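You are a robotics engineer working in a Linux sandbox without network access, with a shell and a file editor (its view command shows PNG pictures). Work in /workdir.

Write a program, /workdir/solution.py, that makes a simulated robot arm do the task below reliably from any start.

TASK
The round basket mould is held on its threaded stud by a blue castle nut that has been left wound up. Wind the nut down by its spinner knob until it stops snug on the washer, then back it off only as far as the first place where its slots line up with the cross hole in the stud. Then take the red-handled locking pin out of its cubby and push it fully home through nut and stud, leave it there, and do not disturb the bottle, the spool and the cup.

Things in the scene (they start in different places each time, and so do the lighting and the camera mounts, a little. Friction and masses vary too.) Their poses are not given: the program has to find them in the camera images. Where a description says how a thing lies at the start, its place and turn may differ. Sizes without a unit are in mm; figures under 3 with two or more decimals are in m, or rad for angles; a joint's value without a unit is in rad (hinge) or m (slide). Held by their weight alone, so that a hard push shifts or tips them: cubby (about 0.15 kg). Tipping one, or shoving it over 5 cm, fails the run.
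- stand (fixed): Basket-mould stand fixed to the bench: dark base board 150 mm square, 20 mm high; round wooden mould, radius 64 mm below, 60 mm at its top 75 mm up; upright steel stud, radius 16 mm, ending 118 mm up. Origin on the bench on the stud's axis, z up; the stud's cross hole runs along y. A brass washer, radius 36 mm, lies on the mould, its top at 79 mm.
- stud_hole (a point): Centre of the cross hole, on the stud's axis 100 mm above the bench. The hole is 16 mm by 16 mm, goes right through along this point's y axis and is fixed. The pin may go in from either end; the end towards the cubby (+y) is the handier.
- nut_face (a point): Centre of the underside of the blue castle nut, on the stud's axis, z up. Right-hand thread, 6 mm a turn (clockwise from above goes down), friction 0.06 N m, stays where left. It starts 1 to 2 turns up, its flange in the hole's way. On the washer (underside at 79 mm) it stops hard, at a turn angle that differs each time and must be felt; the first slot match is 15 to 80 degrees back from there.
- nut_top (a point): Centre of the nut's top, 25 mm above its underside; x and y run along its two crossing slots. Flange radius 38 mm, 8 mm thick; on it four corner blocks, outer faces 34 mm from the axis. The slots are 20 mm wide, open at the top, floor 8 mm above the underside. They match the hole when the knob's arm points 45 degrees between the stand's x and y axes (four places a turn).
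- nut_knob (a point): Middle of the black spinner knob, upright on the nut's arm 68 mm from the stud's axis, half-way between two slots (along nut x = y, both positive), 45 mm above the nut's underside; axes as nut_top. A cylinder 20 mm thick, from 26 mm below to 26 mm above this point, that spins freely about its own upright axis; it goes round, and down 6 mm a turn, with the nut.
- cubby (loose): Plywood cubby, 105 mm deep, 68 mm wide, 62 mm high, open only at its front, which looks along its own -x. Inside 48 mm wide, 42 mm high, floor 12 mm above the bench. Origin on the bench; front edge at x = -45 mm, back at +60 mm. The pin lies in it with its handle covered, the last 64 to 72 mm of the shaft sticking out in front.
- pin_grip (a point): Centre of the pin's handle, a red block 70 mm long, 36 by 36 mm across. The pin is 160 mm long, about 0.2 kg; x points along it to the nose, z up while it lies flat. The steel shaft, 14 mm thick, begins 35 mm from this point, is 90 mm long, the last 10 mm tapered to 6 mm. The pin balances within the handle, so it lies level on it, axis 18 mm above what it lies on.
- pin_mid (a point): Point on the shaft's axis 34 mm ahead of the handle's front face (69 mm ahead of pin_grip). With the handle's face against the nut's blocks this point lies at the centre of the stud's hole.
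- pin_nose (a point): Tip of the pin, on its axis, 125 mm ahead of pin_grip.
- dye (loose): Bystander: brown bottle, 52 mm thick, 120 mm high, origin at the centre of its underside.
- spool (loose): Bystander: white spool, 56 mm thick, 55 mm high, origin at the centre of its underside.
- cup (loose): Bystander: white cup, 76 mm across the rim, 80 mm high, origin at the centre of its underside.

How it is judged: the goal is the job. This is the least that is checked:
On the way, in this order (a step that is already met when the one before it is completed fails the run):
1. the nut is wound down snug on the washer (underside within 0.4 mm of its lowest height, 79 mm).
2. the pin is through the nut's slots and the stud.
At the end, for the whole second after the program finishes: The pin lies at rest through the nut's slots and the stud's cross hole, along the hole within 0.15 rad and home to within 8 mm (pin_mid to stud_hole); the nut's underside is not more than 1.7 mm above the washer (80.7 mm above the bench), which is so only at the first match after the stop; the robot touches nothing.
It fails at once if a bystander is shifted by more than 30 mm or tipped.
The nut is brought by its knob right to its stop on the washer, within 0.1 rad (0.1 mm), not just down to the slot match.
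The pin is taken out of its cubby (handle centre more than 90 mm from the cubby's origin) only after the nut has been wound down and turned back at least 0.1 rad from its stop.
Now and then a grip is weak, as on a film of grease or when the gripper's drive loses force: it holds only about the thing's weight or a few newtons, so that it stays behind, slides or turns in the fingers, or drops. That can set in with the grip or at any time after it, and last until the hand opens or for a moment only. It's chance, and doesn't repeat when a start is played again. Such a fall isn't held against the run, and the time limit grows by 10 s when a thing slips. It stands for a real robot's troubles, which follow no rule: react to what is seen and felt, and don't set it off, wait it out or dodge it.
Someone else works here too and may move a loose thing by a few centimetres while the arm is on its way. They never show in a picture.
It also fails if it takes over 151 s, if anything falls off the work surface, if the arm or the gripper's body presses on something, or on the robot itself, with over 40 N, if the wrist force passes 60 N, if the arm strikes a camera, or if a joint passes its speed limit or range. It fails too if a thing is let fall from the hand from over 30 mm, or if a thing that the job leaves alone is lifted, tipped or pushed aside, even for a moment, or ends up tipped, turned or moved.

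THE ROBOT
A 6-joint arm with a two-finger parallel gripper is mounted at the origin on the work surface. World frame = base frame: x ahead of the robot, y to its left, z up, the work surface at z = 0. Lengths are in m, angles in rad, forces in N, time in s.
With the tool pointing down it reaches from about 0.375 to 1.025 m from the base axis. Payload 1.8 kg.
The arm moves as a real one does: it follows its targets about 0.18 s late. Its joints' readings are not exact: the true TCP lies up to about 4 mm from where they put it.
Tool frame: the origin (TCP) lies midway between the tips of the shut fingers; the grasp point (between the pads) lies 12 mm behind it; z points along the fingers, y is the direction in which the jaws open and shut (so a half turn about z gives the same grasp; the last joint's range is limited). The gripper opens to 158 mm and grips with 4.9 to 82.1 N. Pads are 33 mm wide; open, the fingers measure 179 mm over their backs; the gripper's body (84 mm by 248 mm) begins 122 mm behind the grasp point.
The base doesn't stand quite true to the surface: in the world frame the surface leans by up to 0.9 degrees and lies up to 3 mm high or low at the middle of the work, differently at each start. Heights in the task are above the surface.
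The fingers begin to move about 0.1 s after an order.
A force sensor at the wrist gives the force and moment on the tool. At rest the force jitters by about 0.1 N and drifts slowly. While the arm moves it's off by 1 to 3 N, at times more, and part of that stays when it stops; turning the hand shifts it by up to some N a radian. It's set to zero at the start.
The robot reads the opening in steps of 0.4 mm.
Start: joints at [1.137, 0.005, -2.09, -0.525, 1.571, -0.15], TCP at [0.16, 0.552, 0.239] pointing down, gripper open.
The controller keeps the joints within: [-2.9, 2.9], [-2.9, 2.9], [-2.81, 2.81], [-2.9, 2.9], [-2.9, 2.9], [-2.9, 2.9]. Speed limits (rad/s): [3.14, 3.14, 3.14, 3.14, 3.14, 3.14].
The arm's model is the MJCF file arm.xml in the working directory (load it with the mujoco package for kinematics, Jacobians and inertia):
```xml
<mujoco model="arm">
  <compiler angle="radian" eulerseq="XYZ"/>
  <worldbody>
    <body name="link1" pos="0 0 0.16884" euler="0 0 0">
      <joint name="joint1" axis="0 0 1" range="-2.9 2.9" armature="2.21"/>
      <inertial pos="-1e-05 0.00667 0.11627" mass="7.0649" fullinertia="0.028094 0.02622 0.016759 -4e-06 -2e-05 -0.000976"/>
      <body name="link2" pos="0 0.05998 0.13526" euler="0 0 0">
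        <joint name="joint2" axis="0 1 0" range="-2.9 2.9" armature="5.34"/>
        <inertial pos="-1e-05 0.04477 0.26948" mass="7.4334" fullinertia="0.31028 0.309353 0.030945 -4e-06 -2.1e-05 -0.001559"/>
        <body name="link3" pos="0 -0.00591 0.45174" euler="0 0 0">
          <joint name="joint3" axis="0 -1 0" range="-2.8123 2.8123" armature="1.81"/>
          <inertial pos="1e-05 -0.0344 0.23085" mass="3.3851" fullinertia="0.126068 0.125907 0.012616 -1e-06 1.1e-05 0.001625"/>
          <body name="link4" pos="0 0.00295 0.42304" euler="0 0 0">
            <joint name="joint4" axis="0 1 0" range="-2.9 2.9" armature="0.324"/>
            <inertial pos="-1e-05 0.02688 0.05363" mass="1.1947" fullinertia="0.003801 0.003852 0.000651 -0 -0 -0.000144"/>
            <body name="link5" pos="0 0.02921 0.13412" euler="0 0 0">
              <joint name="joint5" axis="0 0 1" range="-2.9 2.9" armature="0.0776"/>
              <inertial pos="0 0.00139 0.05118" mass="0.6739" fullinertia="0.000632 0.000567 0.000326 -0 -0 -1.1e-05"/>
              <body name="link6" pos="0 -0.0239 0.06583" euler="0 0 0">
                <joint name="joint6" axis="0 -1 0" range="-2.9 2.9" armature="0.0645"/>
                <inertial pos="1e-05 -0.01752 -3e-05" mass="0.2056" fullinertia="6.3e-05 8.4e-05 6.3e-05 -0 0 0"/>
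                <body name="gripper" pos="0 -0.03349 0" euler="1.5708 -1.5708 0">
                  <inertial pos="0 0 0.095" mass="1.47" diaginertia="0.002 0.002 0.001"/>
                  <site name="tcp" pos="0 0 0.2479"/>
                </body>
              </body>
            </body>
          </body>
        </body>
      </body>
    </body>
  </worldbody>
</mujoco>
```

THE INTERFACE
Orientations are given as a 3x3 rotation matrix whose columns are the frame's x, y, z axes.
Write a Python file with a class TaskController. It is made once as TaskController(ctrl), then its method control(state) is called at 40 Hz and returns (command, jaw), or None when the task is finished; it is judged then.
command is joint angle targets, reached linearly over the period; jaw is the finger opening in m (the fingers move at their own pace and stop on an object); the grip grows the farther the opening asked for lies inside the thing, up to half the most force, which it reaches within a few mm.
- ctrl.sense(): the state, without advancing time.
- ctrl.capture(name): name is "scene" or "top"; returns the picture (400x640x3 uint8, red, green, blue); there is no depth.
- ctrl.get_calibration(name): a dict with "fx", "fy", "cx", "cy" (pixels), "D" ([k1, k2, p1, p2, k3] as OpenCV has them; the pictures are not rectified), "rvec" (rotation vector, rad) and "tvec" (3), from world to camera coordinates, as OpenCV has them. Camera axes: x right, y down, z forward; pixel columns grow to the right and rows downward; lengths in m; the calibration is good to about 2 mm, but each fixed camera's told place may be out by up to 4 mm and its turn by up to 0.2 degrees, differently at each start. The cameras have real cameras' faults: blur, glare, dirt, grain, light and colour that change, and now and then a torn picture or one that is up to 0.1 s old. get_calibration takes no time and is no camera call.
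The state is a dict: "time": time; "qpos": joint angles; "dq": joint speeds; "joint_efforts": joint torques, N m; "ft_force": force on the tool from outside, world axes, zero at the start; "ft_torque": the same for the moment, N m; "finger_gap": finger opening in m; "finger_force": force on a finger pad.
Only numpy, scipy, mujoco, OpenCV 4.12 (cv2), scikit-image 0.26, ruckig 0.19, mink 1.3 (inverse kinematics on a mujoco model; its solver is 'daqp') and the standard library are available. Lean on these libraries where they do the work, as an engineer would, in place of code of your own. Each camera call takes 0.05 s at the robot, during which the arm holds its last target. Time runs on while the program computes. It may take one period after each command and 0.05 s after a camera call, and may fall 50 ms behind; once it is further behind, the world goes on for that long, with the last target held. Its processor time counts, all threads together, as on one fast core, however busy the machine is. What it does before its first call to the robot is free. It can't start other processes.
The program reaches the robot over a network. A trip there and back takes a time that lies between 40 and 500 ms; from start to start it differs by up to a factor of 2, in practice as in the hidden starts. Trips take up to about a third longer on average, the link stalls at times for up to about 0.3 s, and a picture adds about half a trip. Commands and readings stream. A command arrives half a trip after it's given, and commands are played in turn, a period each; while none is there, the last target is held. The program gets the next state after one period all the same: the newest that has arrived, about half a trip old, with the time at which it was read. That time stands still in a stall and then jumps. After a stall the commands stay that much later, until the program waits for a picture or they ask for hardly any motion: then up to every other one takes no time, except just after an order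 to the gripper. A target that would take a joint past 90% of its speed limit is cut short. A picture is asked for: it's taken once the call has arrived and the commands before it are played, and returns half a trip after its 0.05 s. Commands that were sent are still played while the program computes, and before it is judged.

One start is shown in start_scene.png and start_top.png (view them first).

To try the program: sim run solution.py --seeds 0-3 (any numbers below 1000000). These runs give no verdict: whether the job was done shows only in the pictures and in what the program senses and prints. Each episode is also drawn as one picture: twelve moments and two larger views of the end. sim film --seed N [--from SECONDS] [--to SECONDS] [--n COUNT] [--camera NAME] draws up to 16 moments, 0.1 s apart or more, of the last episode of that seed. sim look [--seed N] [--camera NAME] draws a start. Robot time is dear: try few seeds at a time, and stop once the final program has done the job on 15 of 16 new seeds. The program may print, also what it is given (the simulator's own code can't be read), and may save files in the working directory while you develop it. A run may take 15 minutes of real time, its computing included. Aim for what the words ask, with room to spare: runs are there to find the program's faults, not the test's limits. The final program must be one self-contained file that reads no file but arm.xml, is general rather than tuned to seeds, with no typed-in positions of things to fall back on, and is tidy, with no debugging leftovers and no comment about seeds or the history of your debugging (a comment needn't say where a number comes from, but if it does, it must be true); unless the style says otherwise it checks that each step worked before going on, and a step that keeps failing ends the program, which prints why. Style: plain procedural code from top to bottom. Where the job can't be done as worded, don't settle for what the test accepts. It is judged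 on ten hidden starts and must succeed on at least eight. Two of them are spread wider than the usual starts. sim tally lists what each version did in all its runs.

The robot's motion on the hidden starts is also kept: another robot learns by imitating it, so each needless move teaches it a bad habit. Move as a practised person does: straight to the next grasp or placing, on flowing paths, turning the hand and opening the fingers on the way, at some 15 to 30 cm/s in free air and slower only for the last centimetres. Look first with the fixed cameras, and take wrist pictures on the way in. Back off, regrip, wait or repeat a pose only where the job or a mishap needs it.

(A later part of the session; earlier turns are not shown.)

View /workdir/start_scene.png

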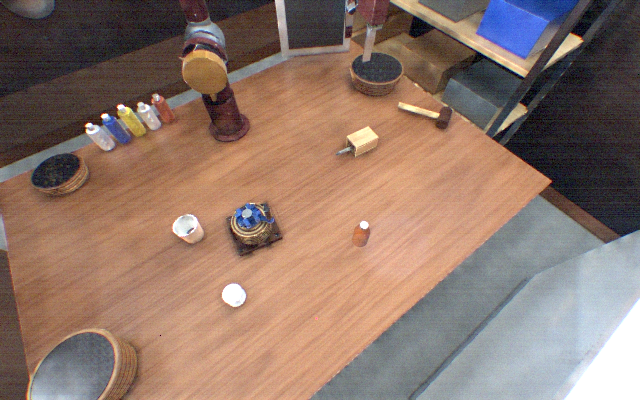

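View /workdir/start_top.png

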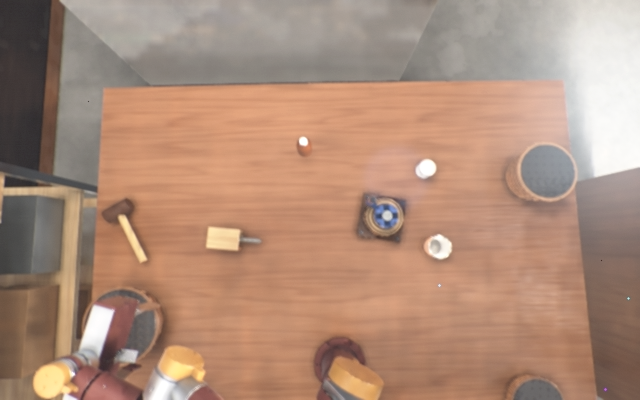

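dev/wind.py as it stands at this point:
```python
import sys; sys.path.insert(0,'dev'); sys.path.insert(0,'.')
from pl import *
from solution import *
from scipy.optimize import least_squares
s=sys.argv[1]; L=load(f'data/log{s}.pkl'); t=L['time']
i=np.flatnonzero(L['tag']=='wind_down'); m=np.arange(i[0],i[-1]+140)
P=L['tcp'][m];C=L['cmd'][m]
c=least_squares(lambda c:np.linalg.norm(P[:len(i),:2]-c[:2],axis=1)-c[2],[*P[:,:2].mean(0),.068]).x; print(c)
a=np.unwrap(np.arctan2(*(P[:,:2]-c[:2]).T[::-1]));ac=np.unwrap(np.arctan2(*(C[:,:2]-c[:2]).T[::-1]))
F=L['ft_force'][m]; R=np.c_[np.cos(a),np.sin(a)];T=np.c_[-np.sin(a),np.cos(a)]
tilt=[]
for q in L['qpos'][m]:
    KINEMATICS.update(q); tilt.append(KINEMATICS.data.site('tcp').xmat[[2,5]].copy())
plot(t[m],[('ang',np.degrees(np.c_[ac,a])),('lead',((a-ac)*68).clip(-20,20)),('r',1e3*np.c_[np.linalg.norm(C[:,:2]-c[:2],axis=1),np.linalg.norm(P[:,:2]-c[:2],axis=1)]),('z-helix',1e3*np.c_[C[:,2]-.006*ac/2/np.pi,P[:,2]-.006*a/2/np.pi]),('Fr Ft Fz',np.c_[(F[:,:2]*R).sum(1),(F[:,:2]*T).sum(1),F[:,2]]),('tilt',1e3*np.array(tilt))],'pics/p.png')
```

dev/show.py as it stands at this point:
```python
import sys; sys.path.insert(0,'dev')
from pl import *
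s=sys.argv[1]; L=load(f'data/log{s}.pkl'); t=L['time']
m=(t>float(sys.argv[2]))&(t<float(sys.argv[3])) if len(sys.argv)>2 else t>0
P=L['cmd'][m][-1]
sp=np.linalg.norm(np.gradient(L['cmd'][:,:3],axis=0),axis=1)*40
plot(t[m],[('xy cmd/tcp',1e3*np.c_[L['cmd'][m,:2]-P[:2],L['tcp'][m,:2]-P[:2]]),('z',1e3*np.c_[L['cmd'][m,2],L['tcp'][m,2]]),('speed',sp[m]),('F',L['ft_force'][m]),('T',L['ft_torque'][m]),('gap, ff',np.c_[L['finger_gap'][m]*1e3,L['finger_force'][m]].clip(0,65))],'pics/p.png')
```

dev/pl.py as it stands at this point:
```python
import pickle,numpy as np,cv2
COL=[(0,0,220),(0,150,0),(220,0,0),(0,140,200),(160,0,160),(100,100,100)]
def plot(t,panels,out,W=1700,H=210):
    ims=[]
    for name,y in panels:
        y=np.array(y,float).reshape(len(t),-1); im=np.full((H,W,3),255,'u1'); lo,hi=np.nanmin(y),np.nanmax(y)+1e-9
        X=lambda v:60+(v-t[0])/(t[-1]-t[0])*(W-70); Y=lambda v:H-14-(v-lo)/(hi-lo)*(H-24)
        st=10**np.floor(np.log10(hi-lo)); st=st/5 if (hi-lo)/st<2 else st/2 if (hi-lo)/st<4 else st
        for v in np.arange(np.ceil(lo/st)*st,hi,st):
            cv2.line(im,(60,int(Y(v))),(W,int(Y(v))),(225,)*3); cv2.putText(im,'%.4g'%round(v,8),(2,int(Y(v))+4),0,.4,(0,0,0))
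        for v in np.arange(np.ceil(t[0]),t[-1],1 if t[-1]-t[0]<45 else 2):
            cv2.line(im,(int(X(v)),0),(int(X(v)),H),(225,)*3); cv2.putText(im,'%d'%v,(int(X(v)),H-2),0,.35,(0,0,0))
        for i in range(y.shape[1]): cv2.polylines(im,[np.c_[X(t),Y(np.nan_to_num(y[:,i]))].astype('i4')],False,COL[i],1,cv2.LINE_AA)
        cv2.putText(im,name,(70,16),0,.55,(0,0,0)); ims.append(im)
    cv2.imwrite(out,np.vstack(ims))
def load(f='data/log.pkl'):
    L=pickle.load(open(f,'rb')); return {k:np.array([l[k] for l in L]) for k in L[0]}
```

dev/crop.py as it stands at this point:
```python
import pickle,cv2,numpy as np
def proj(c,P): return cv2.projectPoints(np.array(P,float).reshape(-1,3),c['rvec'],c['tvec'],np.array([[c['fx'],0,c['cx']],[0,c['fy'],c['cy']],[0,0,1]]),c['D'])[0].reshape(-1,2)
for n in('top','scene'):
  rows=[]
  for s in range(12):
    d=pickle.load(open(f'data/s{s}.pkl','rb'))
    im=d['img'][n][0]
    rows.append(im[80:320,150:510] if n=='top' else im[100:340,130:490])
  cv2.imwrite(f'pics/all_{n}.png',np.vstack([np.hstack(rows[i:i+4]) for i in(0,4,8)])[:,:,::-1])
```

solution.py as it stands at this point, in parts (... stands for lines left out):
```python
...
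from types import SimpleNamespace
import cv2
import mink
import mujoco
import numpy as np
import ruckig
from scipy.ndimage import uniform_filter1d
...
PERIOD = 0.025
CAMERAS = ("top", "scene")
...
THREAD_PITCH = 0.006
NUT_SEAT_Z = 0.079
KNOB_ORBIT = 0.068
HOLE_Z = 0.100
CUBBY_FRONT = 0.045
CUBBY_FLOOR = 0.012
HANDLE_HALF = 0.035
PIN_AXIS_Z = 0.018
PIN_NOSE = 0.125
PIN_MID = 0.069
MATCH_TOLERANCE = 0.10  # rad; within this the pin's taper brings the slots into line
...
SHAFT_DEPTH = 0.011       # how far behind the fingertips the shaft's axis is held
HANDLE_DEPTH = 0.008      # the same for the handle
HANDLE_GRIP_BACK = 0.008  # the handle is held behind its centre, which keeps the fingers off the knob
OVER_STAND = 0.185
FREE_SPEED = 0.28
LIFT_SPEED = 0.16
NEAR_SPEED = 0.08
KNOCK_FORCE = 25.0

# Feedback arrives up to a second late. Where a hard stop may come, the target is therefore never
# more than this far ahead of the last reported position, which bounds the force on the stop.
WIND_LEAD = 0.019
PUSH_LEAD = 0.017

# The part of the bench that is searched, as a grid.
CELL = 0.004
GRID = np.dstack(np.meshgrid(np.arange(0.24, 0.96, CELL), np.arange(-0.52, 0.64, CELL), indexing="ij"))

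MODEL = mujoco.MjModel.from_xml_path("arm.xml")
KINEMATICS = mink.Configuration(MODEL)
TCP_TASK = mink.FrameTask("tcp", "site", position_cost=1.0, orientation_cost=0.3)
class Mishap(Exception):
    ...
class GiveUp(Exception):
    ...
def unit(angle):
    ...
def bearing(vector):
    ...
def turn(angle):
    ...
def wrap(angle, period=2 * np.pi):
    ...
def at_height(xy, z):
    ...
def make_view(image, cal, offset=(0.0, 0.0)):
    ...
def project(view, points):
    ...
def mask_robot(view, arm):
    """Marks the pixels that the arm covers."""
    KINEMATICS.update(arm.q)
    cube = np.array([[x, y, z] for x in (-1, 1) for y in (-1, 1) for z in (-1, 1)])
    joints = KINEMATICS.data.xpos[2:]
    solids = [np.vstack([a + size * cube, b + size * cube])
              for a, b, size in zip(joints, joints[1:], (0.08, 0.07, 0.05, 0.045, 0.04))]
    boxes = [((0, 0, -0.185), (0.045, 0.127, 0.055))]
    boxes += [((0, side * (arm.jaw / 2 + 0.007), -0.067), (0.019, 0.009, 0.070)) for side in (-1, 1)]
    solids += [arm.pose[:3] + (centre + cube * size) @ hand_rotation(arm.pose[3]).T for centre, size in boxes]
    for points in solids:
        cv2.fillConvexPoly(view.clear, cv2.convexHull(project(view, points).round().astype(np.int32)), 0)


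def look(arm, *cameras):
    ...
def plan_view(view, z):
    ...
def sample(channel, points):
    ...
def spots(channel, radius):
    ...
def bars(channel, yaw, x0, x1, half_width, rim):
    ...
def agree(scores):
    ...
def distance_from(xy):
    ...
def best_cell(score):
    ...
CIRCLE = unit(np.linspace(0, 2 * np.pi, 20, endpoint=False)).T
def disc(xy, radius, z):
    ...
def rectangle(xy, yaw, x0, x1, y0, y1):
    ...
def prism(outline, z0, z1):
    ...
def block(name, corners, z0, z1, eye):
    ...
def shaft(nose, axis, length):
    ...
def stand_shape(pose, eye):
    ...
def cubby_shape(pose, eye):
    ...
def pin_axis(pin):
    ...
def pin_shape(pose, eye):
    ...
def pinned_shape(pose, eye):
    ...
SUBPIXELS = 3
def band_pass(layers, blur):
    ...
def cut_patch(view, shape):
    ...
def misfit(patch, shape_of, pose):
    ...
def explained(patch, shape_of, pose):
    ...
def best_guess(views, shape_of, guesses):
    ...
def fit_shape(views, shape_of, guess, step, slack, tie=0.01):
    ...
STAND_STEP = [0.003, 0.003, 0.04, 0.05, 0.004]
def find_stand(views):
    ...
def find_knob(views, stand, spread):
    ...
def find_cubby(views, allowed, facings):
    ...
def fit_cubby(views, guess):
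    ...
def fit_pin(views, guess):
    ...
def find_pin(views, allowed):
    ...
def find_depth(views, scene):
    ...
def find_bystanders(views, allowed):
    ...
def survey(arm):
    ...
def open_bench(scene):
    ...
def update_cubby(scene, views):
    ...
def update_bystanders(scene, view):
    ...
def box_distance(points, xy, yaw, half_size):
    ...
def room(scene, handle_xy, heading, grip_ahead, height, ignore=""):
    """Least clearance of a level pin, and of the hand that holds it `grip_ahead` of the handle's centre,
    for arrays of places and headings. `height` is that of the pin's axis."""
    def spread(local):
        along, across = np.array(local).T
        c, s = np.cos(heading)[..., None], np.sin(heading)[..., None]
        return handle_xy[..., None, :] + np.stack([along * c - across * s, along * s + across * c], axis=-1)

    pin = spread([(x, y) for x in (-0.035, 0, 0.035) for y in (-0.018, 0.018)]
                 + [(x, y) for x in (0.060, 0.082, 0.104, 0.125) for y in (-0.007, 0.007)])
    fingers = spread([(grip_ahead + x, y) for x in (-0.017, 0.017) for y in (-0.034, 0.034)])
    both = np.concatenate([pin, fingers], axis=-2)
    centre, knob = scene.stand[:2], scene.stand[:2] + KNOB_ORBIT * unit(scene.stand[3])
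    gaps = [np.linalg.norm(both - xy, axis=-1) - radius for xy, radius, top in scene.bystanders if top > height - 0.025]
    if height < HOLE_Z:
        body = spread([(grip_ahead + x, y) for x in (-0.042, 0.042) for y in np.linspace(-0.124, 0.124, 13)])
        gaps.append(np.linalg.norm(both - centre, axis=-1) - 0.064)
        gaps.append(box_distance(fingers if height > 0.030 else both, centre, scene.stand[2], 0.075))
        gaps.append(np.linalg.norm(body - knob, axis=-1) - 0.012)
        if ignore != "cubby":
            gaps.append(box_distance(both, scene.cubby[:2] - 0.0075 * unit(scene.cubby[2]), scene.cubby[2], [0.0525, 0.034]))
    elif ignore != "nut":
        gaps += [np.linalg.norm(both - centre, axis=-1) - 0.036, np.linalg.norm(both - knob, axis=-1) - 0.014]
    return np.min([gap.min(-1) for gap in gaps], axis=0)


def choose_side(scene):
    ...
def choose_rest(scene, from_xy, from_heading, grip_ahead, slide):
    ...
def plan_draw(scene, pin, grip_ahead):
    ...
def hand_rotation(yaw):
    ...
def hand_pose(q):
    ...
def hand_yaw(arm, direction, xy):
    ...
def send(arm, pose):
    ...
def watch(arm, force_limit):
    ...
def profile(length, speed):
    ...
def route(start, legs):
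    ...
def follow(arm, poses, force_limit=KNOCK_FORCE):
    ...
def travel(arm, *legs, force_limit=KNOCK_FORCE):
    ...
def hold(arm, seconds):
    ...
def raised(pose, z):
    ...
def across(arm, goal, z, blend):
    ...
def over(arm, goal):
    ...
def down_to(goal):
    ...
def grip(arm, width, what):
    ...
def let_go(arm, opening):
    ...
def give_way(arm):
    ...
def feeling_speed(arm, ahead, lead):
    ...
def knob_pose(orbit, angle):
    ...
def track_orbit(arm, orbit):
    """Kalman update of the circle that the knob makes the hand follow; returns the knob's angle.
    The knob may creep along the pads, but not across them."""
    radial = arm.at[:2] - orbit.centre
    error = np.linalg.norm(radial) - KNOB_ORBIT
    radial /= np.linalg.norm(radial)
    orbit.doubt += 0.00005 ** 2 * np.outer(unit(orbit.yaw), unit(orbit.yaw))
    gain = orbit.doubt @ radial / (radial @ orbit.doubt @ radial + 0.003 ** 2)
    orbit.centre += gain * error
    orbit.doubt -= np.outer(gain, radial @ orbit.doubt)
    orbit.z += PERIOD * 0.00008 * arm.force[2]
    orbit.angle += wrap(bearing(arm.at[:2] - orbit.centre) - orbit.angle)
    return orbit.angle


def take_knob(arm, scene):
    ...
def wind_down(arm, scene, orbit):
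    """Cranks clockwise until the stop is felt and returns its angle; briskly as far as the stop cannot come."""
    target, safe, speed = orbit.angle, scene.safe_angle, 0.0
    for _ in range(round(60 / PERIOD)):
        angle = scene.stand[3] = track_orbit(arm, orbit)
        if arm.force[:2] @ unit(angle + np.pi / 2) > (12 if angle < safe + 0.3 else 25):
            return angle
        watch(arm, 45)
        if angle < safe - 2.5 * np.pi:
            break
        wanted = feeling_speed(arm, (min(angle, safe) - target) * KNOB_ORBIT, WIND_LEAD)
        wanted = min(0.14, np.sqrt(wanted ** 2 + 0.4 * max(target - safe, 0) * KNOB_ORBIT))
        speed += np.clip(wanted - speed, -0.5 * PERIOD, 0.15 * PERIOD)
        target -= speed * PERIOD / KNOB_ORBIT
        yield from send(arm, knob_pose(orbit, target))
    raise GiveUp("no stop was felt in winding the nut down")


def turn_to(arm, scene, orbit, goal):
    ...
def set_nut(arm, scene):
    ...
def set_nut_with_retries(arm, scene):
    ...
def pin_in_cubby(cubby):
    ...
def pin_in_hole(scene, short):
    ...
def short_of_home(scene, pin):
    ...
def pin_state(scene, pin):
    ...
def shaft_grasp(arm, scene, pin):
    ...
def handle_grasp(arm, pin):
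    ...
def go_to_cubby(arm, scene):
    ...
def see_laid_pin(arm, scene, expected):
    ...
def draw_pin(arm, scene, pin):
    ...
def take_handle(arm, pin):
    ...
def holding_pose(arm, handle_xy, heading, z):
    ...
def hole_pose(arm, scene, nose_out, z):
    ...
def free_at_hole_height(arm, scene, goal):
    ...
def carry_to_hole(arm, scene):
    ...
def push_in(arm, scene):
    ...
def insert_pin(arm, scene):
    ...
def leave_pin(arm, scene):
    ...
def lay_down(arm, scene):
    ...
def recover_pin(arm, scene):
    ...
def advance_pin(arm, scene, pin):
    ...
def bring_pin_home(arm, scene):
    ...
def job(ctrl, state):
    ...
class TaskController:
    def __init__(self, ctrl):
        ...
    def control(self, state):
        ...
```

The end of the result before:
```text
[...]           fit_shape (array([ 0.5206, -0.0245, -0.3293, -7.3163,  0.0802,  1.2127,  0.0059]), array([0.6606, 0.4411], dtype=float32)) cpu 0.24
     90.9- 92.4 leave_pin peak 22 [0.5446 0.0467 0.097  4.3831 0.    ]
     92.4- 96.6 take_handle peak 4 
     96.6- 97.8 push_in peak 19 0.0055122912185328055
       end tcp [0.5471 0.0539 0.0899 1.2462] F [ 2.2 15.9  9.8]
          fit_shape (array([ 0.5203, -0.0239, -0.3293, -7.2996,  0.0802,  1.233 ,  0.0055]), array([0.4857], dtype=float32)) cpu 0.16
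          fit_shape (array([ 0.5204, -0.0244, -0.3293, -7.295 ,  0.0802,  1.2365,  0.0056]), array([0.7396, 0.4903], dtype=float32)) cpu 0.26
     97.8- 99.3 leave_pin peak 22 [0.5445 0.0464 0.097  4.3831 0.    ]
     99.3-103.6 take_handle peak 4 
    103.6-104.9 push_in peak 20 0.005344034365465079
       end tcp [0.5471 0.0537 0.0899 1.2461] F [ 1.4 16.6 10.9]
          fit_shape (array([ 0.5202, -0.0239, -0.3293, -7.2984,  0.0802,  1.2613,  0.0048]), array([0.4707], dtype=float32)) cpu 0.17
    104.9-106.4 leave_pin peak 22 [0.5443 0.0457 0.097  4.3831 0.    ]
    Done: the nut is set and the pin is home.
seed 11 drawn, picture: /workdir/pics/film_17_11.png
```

```bash
cd /workdir; cat > dev/vp.py <<'E'
import sys,pickle; sys.path.insert(0,'.')
from solution import *
def views(s,k): return [SimpleNamespace(**d) for d in pickle.load(open(f'data/pics{s}.pkl','rb'))[0][k][2]]
def crop(v,xyz,shape=None,h=45,k=5,mask=True):
    c=project(v,np.array(xyz,float)).astype(int)-h; c=np.maximum(c,0)
    im=cv2.resize(v.image[c[1]:c[1]+2*h,c[0]:c[0]+2*h],None,fx=k,fy=k,interpolation=cv2.INTER_CUBIC)
    if mask:
        m=cv2.resize(v.clear[c[1]:c[1]+2*h,c[0]:c[0]+2*h],None,fx=k,fy=k,interpolation=cv2.INTER_NEAREST)
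        cv2.drawContours(im,cv2.findContours(1-m,cv2.RETR_LIST,cv2.CHAIN_APPROX_NONE)[0],-1,(0,255,255),1)
    for n,p in shape or []:
        q=((project(v,p)-c+.5)*k-.5)*16
        cv2.polylines(im,[cv2.convexHull(q.astype('i4'))],True,(0,255,0),1,cv2.LINE_AA,4)
    return im
def save(rows,f='pics/p.png'): cv2.imwrite(f,np.vstack([np.hstack(r) for r in rows])[:,:,::-1])
E
python - <<'E'
import sys; sys.path.insert(0,'dev')
from vp import *
for s in (0,8,11,1): print(s,[(round(p[0],1),p[1]) for p in pickle.load(open(f'data/pics{s}.pkl','rb'))[0]][:9])
save([[crop(views(0,1)[0],[.58,.3,.08]),crop(views(8,1)[0],[.53,.32,.08]),crop(views(11,1)[0],[.52,.23,.08]),crop(views(8,2)[0],[.53,.32,.08])],
[crop(views(0,4)[0],[.7,.17,.05]),crop(views(11,5)[0],[.58,.16,.05]),crop(views(1,1)[0],[.54,.36,.08]),crop(views(1,2)[0],[.38,.14,.05])],
[crop(views(0,6)[0],[.65,-.07,.1],h=25,k=9),crop(views(0,6)[1],[.65,-.07,.1],h=25,k=9),crop(views(11,7)[0],[.53,.0,.1],h=25,k=9),crop(views(11,7)[1],[.53,.0,.1],h=25,k=9)]])
E
```

View /workdir/pics/p.png

```text
0 [(0, ('top', 'scene')), (30.1, ('scene',)), (30.1, ('top', 'scene')), (40.6, ('top', 'scene')), (50.2, ('scene',)), (66.7, ('scene',)), (66.7, ('top', 'scene')), (75.3, ('scene',)), (75.3, ('top', 'scene'))]
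8 [(0, ('top', 'scene')), (26.2, ('scene',)), (26.2, ('top', 'scene')), (26.2, ('top', 'scene'))]
11 [(0, ('top', 'scene')), (31.7, ('scene',)), (31.7, ('top', 'scene')), (31.7, ('top', 'scene')), (42.3, ('top', 'scene')), (51.4, ('scene',)), (63.3, ('scene',)), (63.3, ('top', 'scene')), (70.5, ('scene',))]
1 [(0, ('top', 'scene')), (32.4, ('scene',)), (39.6, ('scene',)), (55.2, ('top', 'scene')), (71.5, ('scene',))]
```

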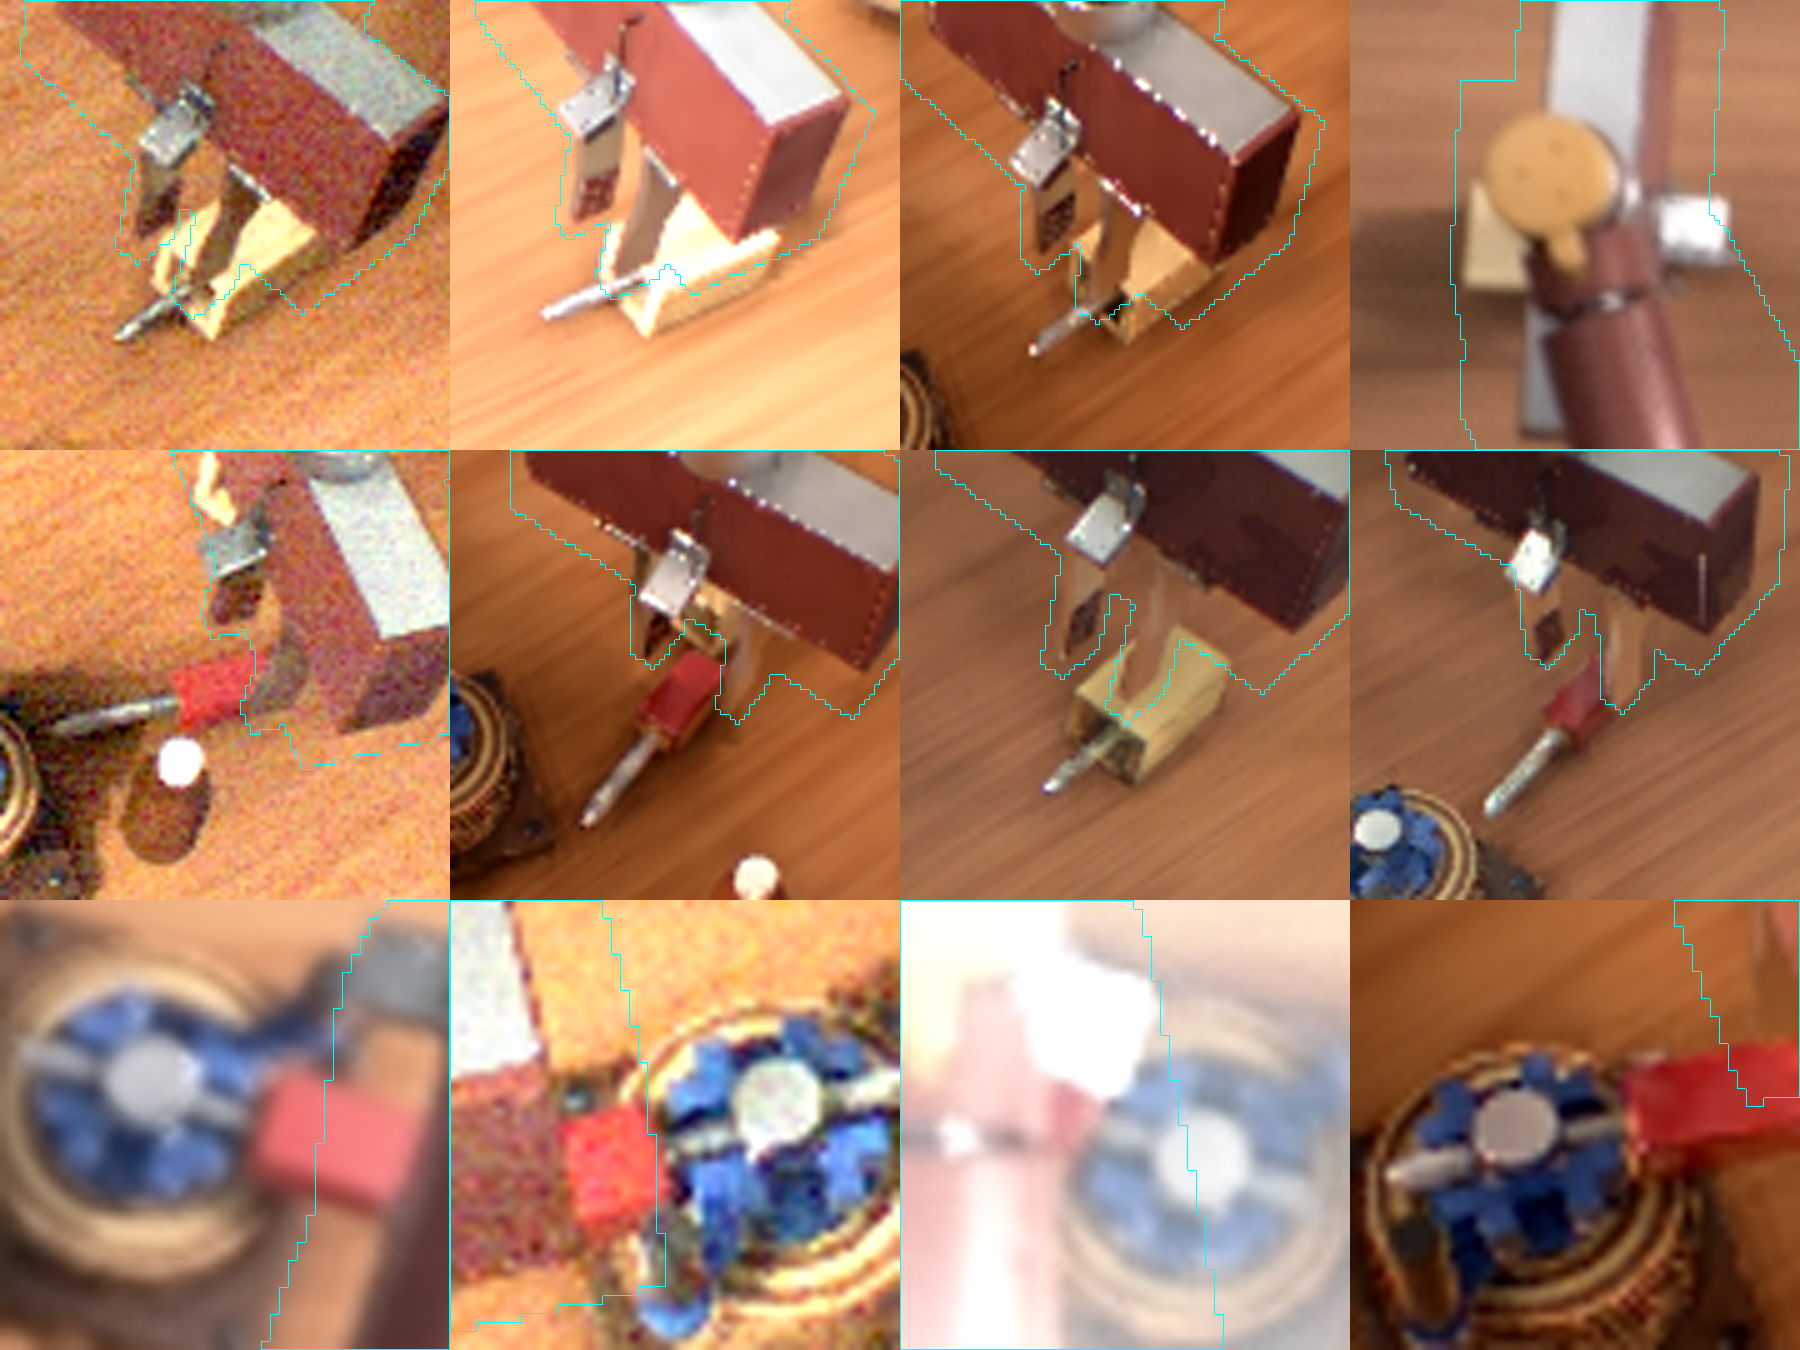

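```bash
cd /workdir; python dev/wind.py 11; cp pics/p.png pics/p2.png;  python dev/show.py 11 42 64
python - <<'E'
import sys; sys.path.insert(0,'dev')
from vp import *
from pl import *
# triangulate wrist bracket from the seed 8 pair
vt,vs=views(8,2); L=load('data/log8.pkl'); pose=L['cmd'][-1]
c=project(vt,np.array([.53,.32,.08])).astype(int)-45; pt=c+np.array([1693-1350,232])/5
c=project(vs,np.array([.53,.32,.08])).astype(int)-45; ps=c+np.array([592-450,105])/5
from scipy.optimize import least_squares
r=least_squares(lambda X:np.r_[project(vt,X)-pt,project(vs,X)-ps],[.53,.2,.25]); print((r.x-pose[:3])@hand_rotation(pose[3]),r.fun,pose)
E
```

View /workdir/pics/p2.png

View /workdir/pics/p.png

```text
[ 0.52057345 -0.02356476  0.06816555]
[-0.04048215 -0.00371874 -0.15890813] [-1.10745896 -0.74578679 -1.43968462  0.08012567] [0.52058821 0.26191067 0.09       1.52299785]
```

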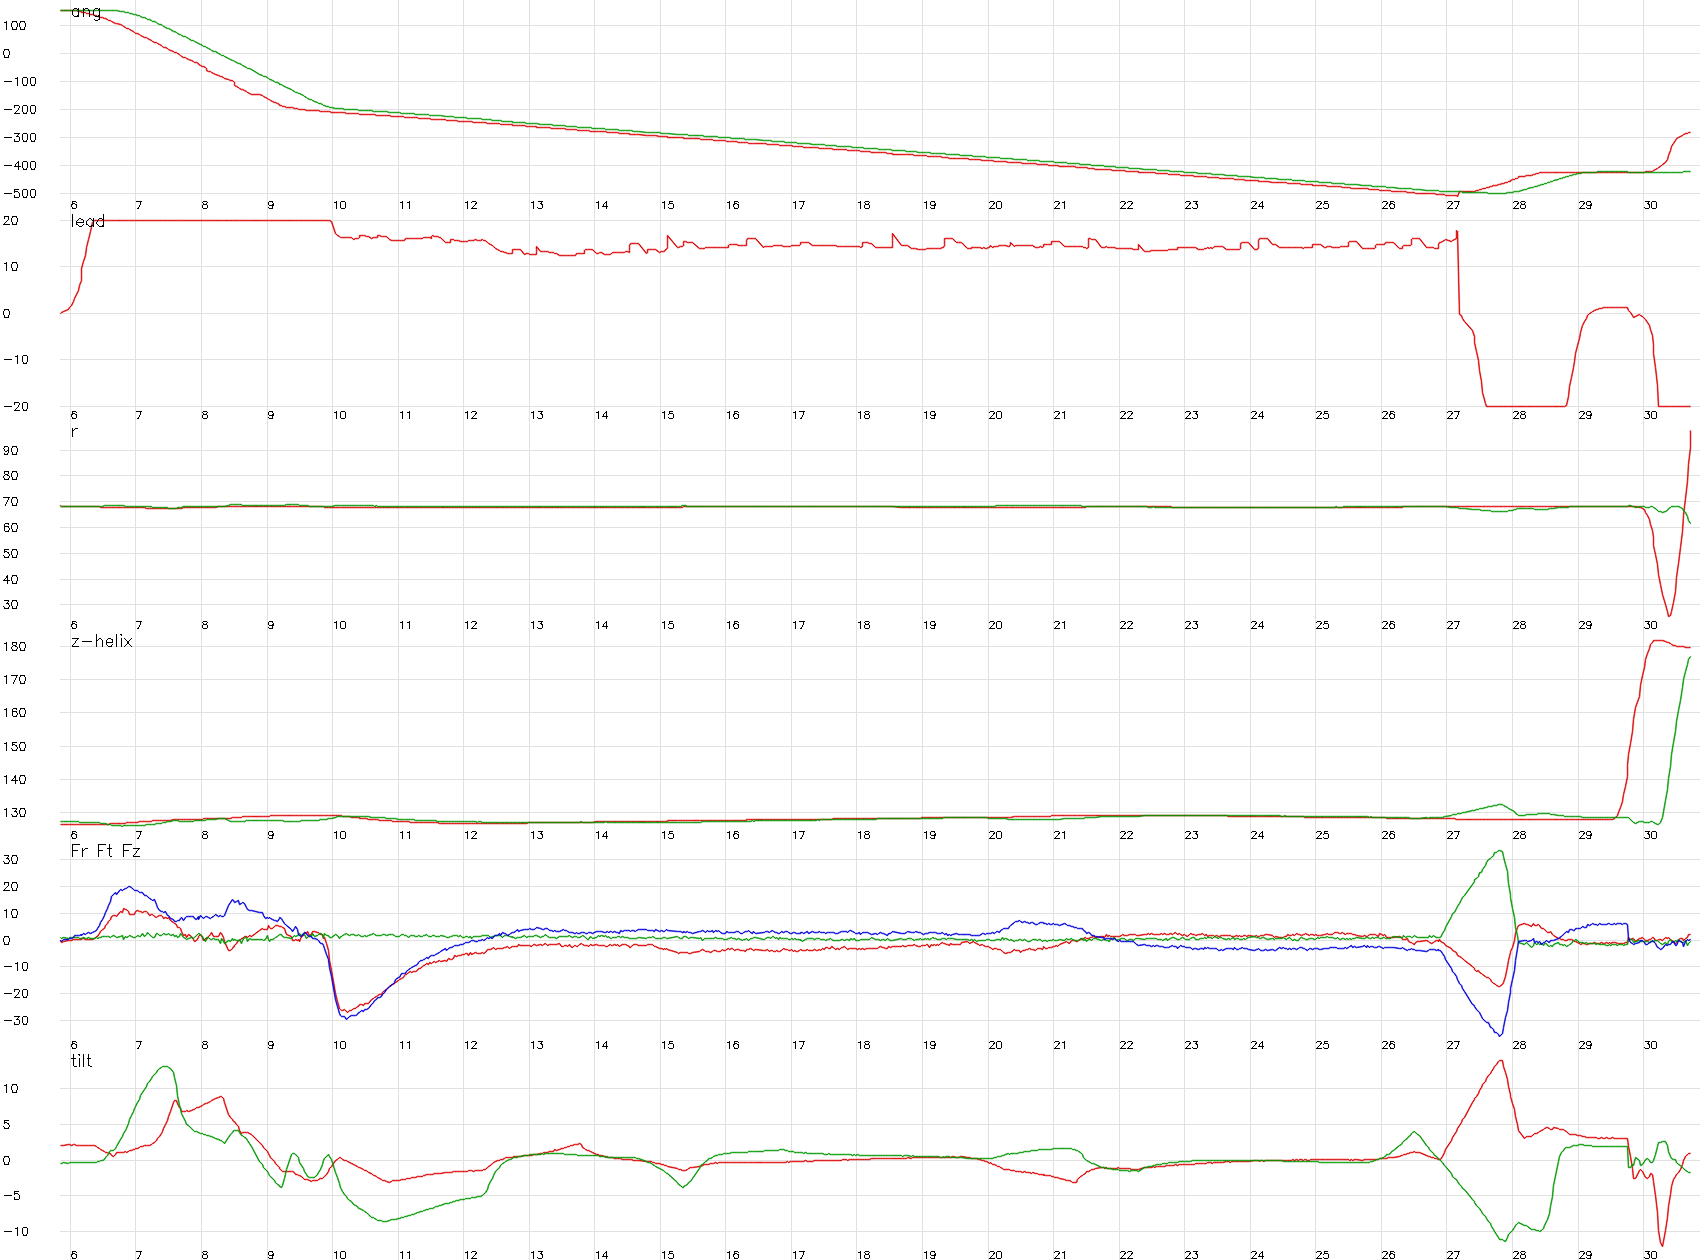

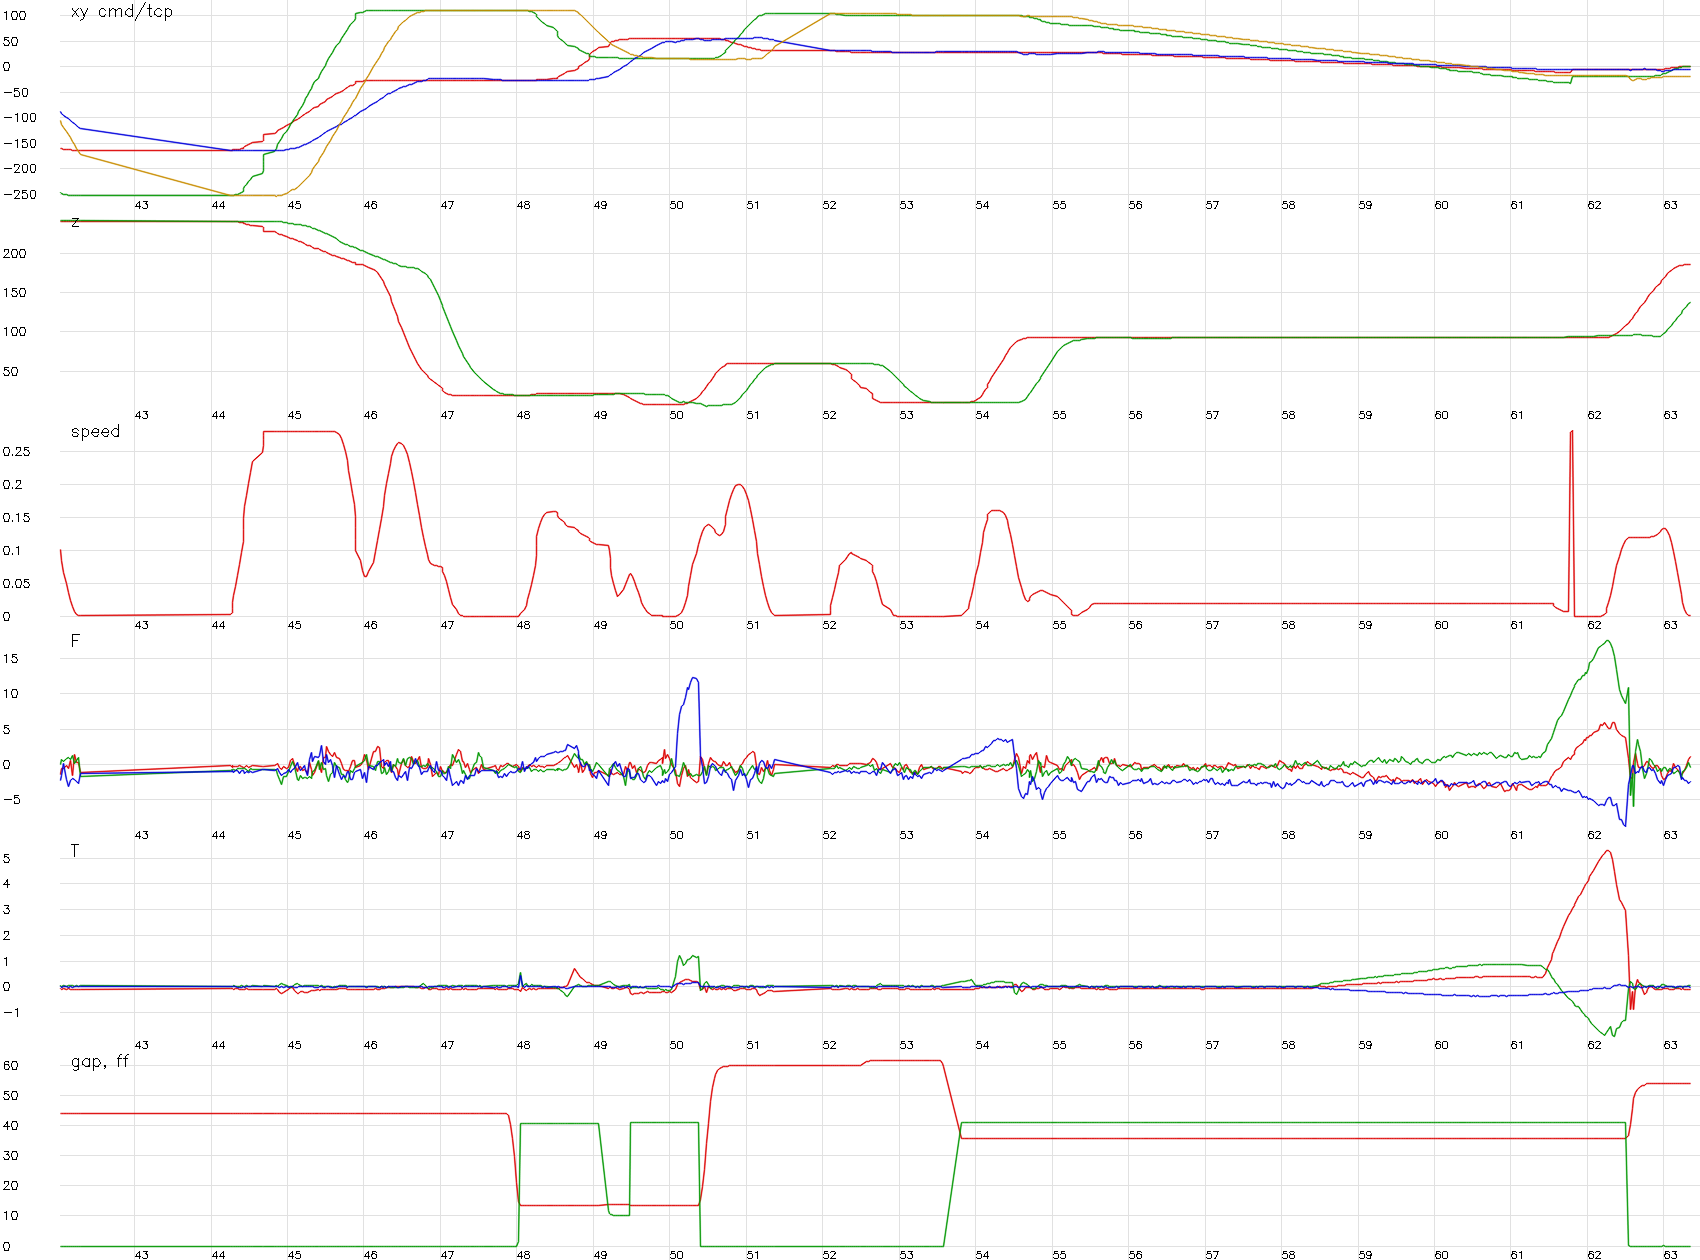

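```bash
cd /workdir; cat > dev/ed.py <<'E'
s=open('/workdir/solution.py').read()
def rep(a,b):
    global s
    assert s.count(a)==1,(s.count(a),a); s=s.replace(a,b)
def between(a,b,new):
    global s
    i=s.index(a); j=s.index(b,i); s=s[:i]+new+s[j:]
def done(): open('/workdir/solution.py','w').write(s)
E
python - <<'E'
import sys; sys.path.insert(0,'dev')
from ed import *
rep("WIND_LEAD = 0.019\nPUSH_LEAD = 0.017","WIND_LEAD = 0.016\nPUSH_LEAD = 0.023")
rep("    orbit.z += PERIOD * 0.00008 * arm.force[2]\n","")
between("    target, safe, speed = orbit","    raise GiveUp(\"no stop",'''    target, safe, speed, usual = orbit.angle, scene.safe_angle, 0.0, 1.0
    for _ in range(round(70 / PERIOD)):
        angle = scene.stand[3] = track_orbit(arm, orbit)
        drag = arm.force[:2] @ unit(angle + np.pi / 2)
        if drag > (12 if angle < safe + 0.3 else 25):
            return angle
        watch(arm, 50)
        if angle < safe - 2.5 * np.pi:
            break
        usual += 0.6 * PERIOD * (drag - usual)
        wanted = feeling_speed(arm, (min(angle, safe) - target) * KNOB_ORBIT, WIND_LEAD)
        if angle < safe:
            wanted *= drag - usual < 2.5
            orbit.z += PERIOD * 0.00006 * arm.force[2]
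        wanted = min(0.12, np.sqrt(wanted ** 2 + 0.2 * max(target - safe, 0) * KNOB_ORBIT))
        speed = min(wanted, speed + 0.12 * PERIOD)
        target -= speed * PERIOD / KNOB_ORBIT
        yield from send(arm, knob_pose(orbit, target))
''')
rep("boxes = [((0, 0, -0.185), (0.045, 0.127, 0.055))]","boxes = [((0, 0, -0.185), (0.044, 0.126, 0.052)), ((-0.065, 0, -0.165), (0.028, 0.022, 0.022))]")
rep("""        body = spread([(grip_ahead + x, y) for x in (-0.042, 0.042) for y in np.linspace(-0.124, 0.124, 13)])
""","""        body = spread([(grip_ahead + x, y) for x in (-0.042, 0.042) for y in np.linspace(-0.124, 0.124, 13)]
                      + [(grip_ahead + x, y) for x in (0.065, 0.090) for y in (-0.018, 0.018)])
""")
done()
E
python - <<'E'
import sys,pickle; sys.path.insert(0,'.')
from solution import *
res={}
for s in range(12):
    d=pickle.load(open(f'data/s{s}.pkl','rb'))
    V=[make_view(d['img'][n][0],d['cal'][n]) for n in CAMERAS]
    p=find_stand(V)[0]; c,_=find_cubby(V,distance_from(p[:2])>.15,np.radians(np.arange(0,360,12)))
    arm=SimpleNamespace(q=np.array([1.137, 0.005, -2.09, -0.525, 1.571, -0.15]),jaw=.044,pose=np.array([0,0,0,1.5]))
    g,_=shaft_grasp(arm,SimpleNamespace(cubby=c),pin_in_cubby(c))
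    for dx,dy,z in [(0,0,.135),(0,0,.175),(-.03,.03,.135),(-.05,0,.135),(-.06,0,.15),(-.04,0,.175),(-.08,0,.135),(0,.04,.15),(-.03,.02,.175)]:
        for _ in range(10): next(send(arm,[g[0]+dx,g[1]+dy,z,g[3]]))
        v=make_view(V[1].image,V[1].cal); mask_robot(v,arm)
        m=np.zeros_like(v.clear)
        for n,P in cubby_shape(c,v.eye): cv2.fillConvexPoly(m,cv2.convexHull(project(v,P).round().astype('i4')),1)
        res.setdefault((dx,dy,z),[]).append(1-v.clear[m>0].mean())
for k,v in res.items(): print(k,np.round(v,2))
E
```

```text
(0, 0, 0.135) [0.37 0.28 0.28 0.13 0.3  0.4  0.25 0.05 0.3  0.03 0.23 0.53]
(0, 0, 0.175) [0.14 0.14 0.16 0.   0.05 0.12 0.03 0.   0.05 0.   0.06 0.22]
(-0.03, 0.03, 0.135) [0.07 0.1  0.12 0.   0.02 0.04 0.01 0.   0.01 0.   0.04 0.12]
(-0.05, 0, 0.135) [0.04 0.   0.01 0.   0.   0.   0.   0.   0.   0.   0.   0.06]
(-0.06, 0, 0.15) [0. 0. 0. 0. 0. 0. 0. 0. 0. 0. 0. 0.]
(-0.04, 0, 0.175) [0.   0.   0.   0.   0.   0.   0.   0.   0.   0.   0.   0.01]
(-0.08, 0, 0.135) [0. 0. 0. 0. 0. 0. 0. 0. 0. 0. 0. 0.]
(0, 0.04, 0.15) [0.14 0.12 0.1  0.02 0.09 0.1  0.1  0.   0.08 0.   0.11 0.16]
(-0.03, 0.02, 0.175) [0.   0.01 0.03 0.   0.   0.   0.   0.   0.   0.   0.   0.  ]
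```

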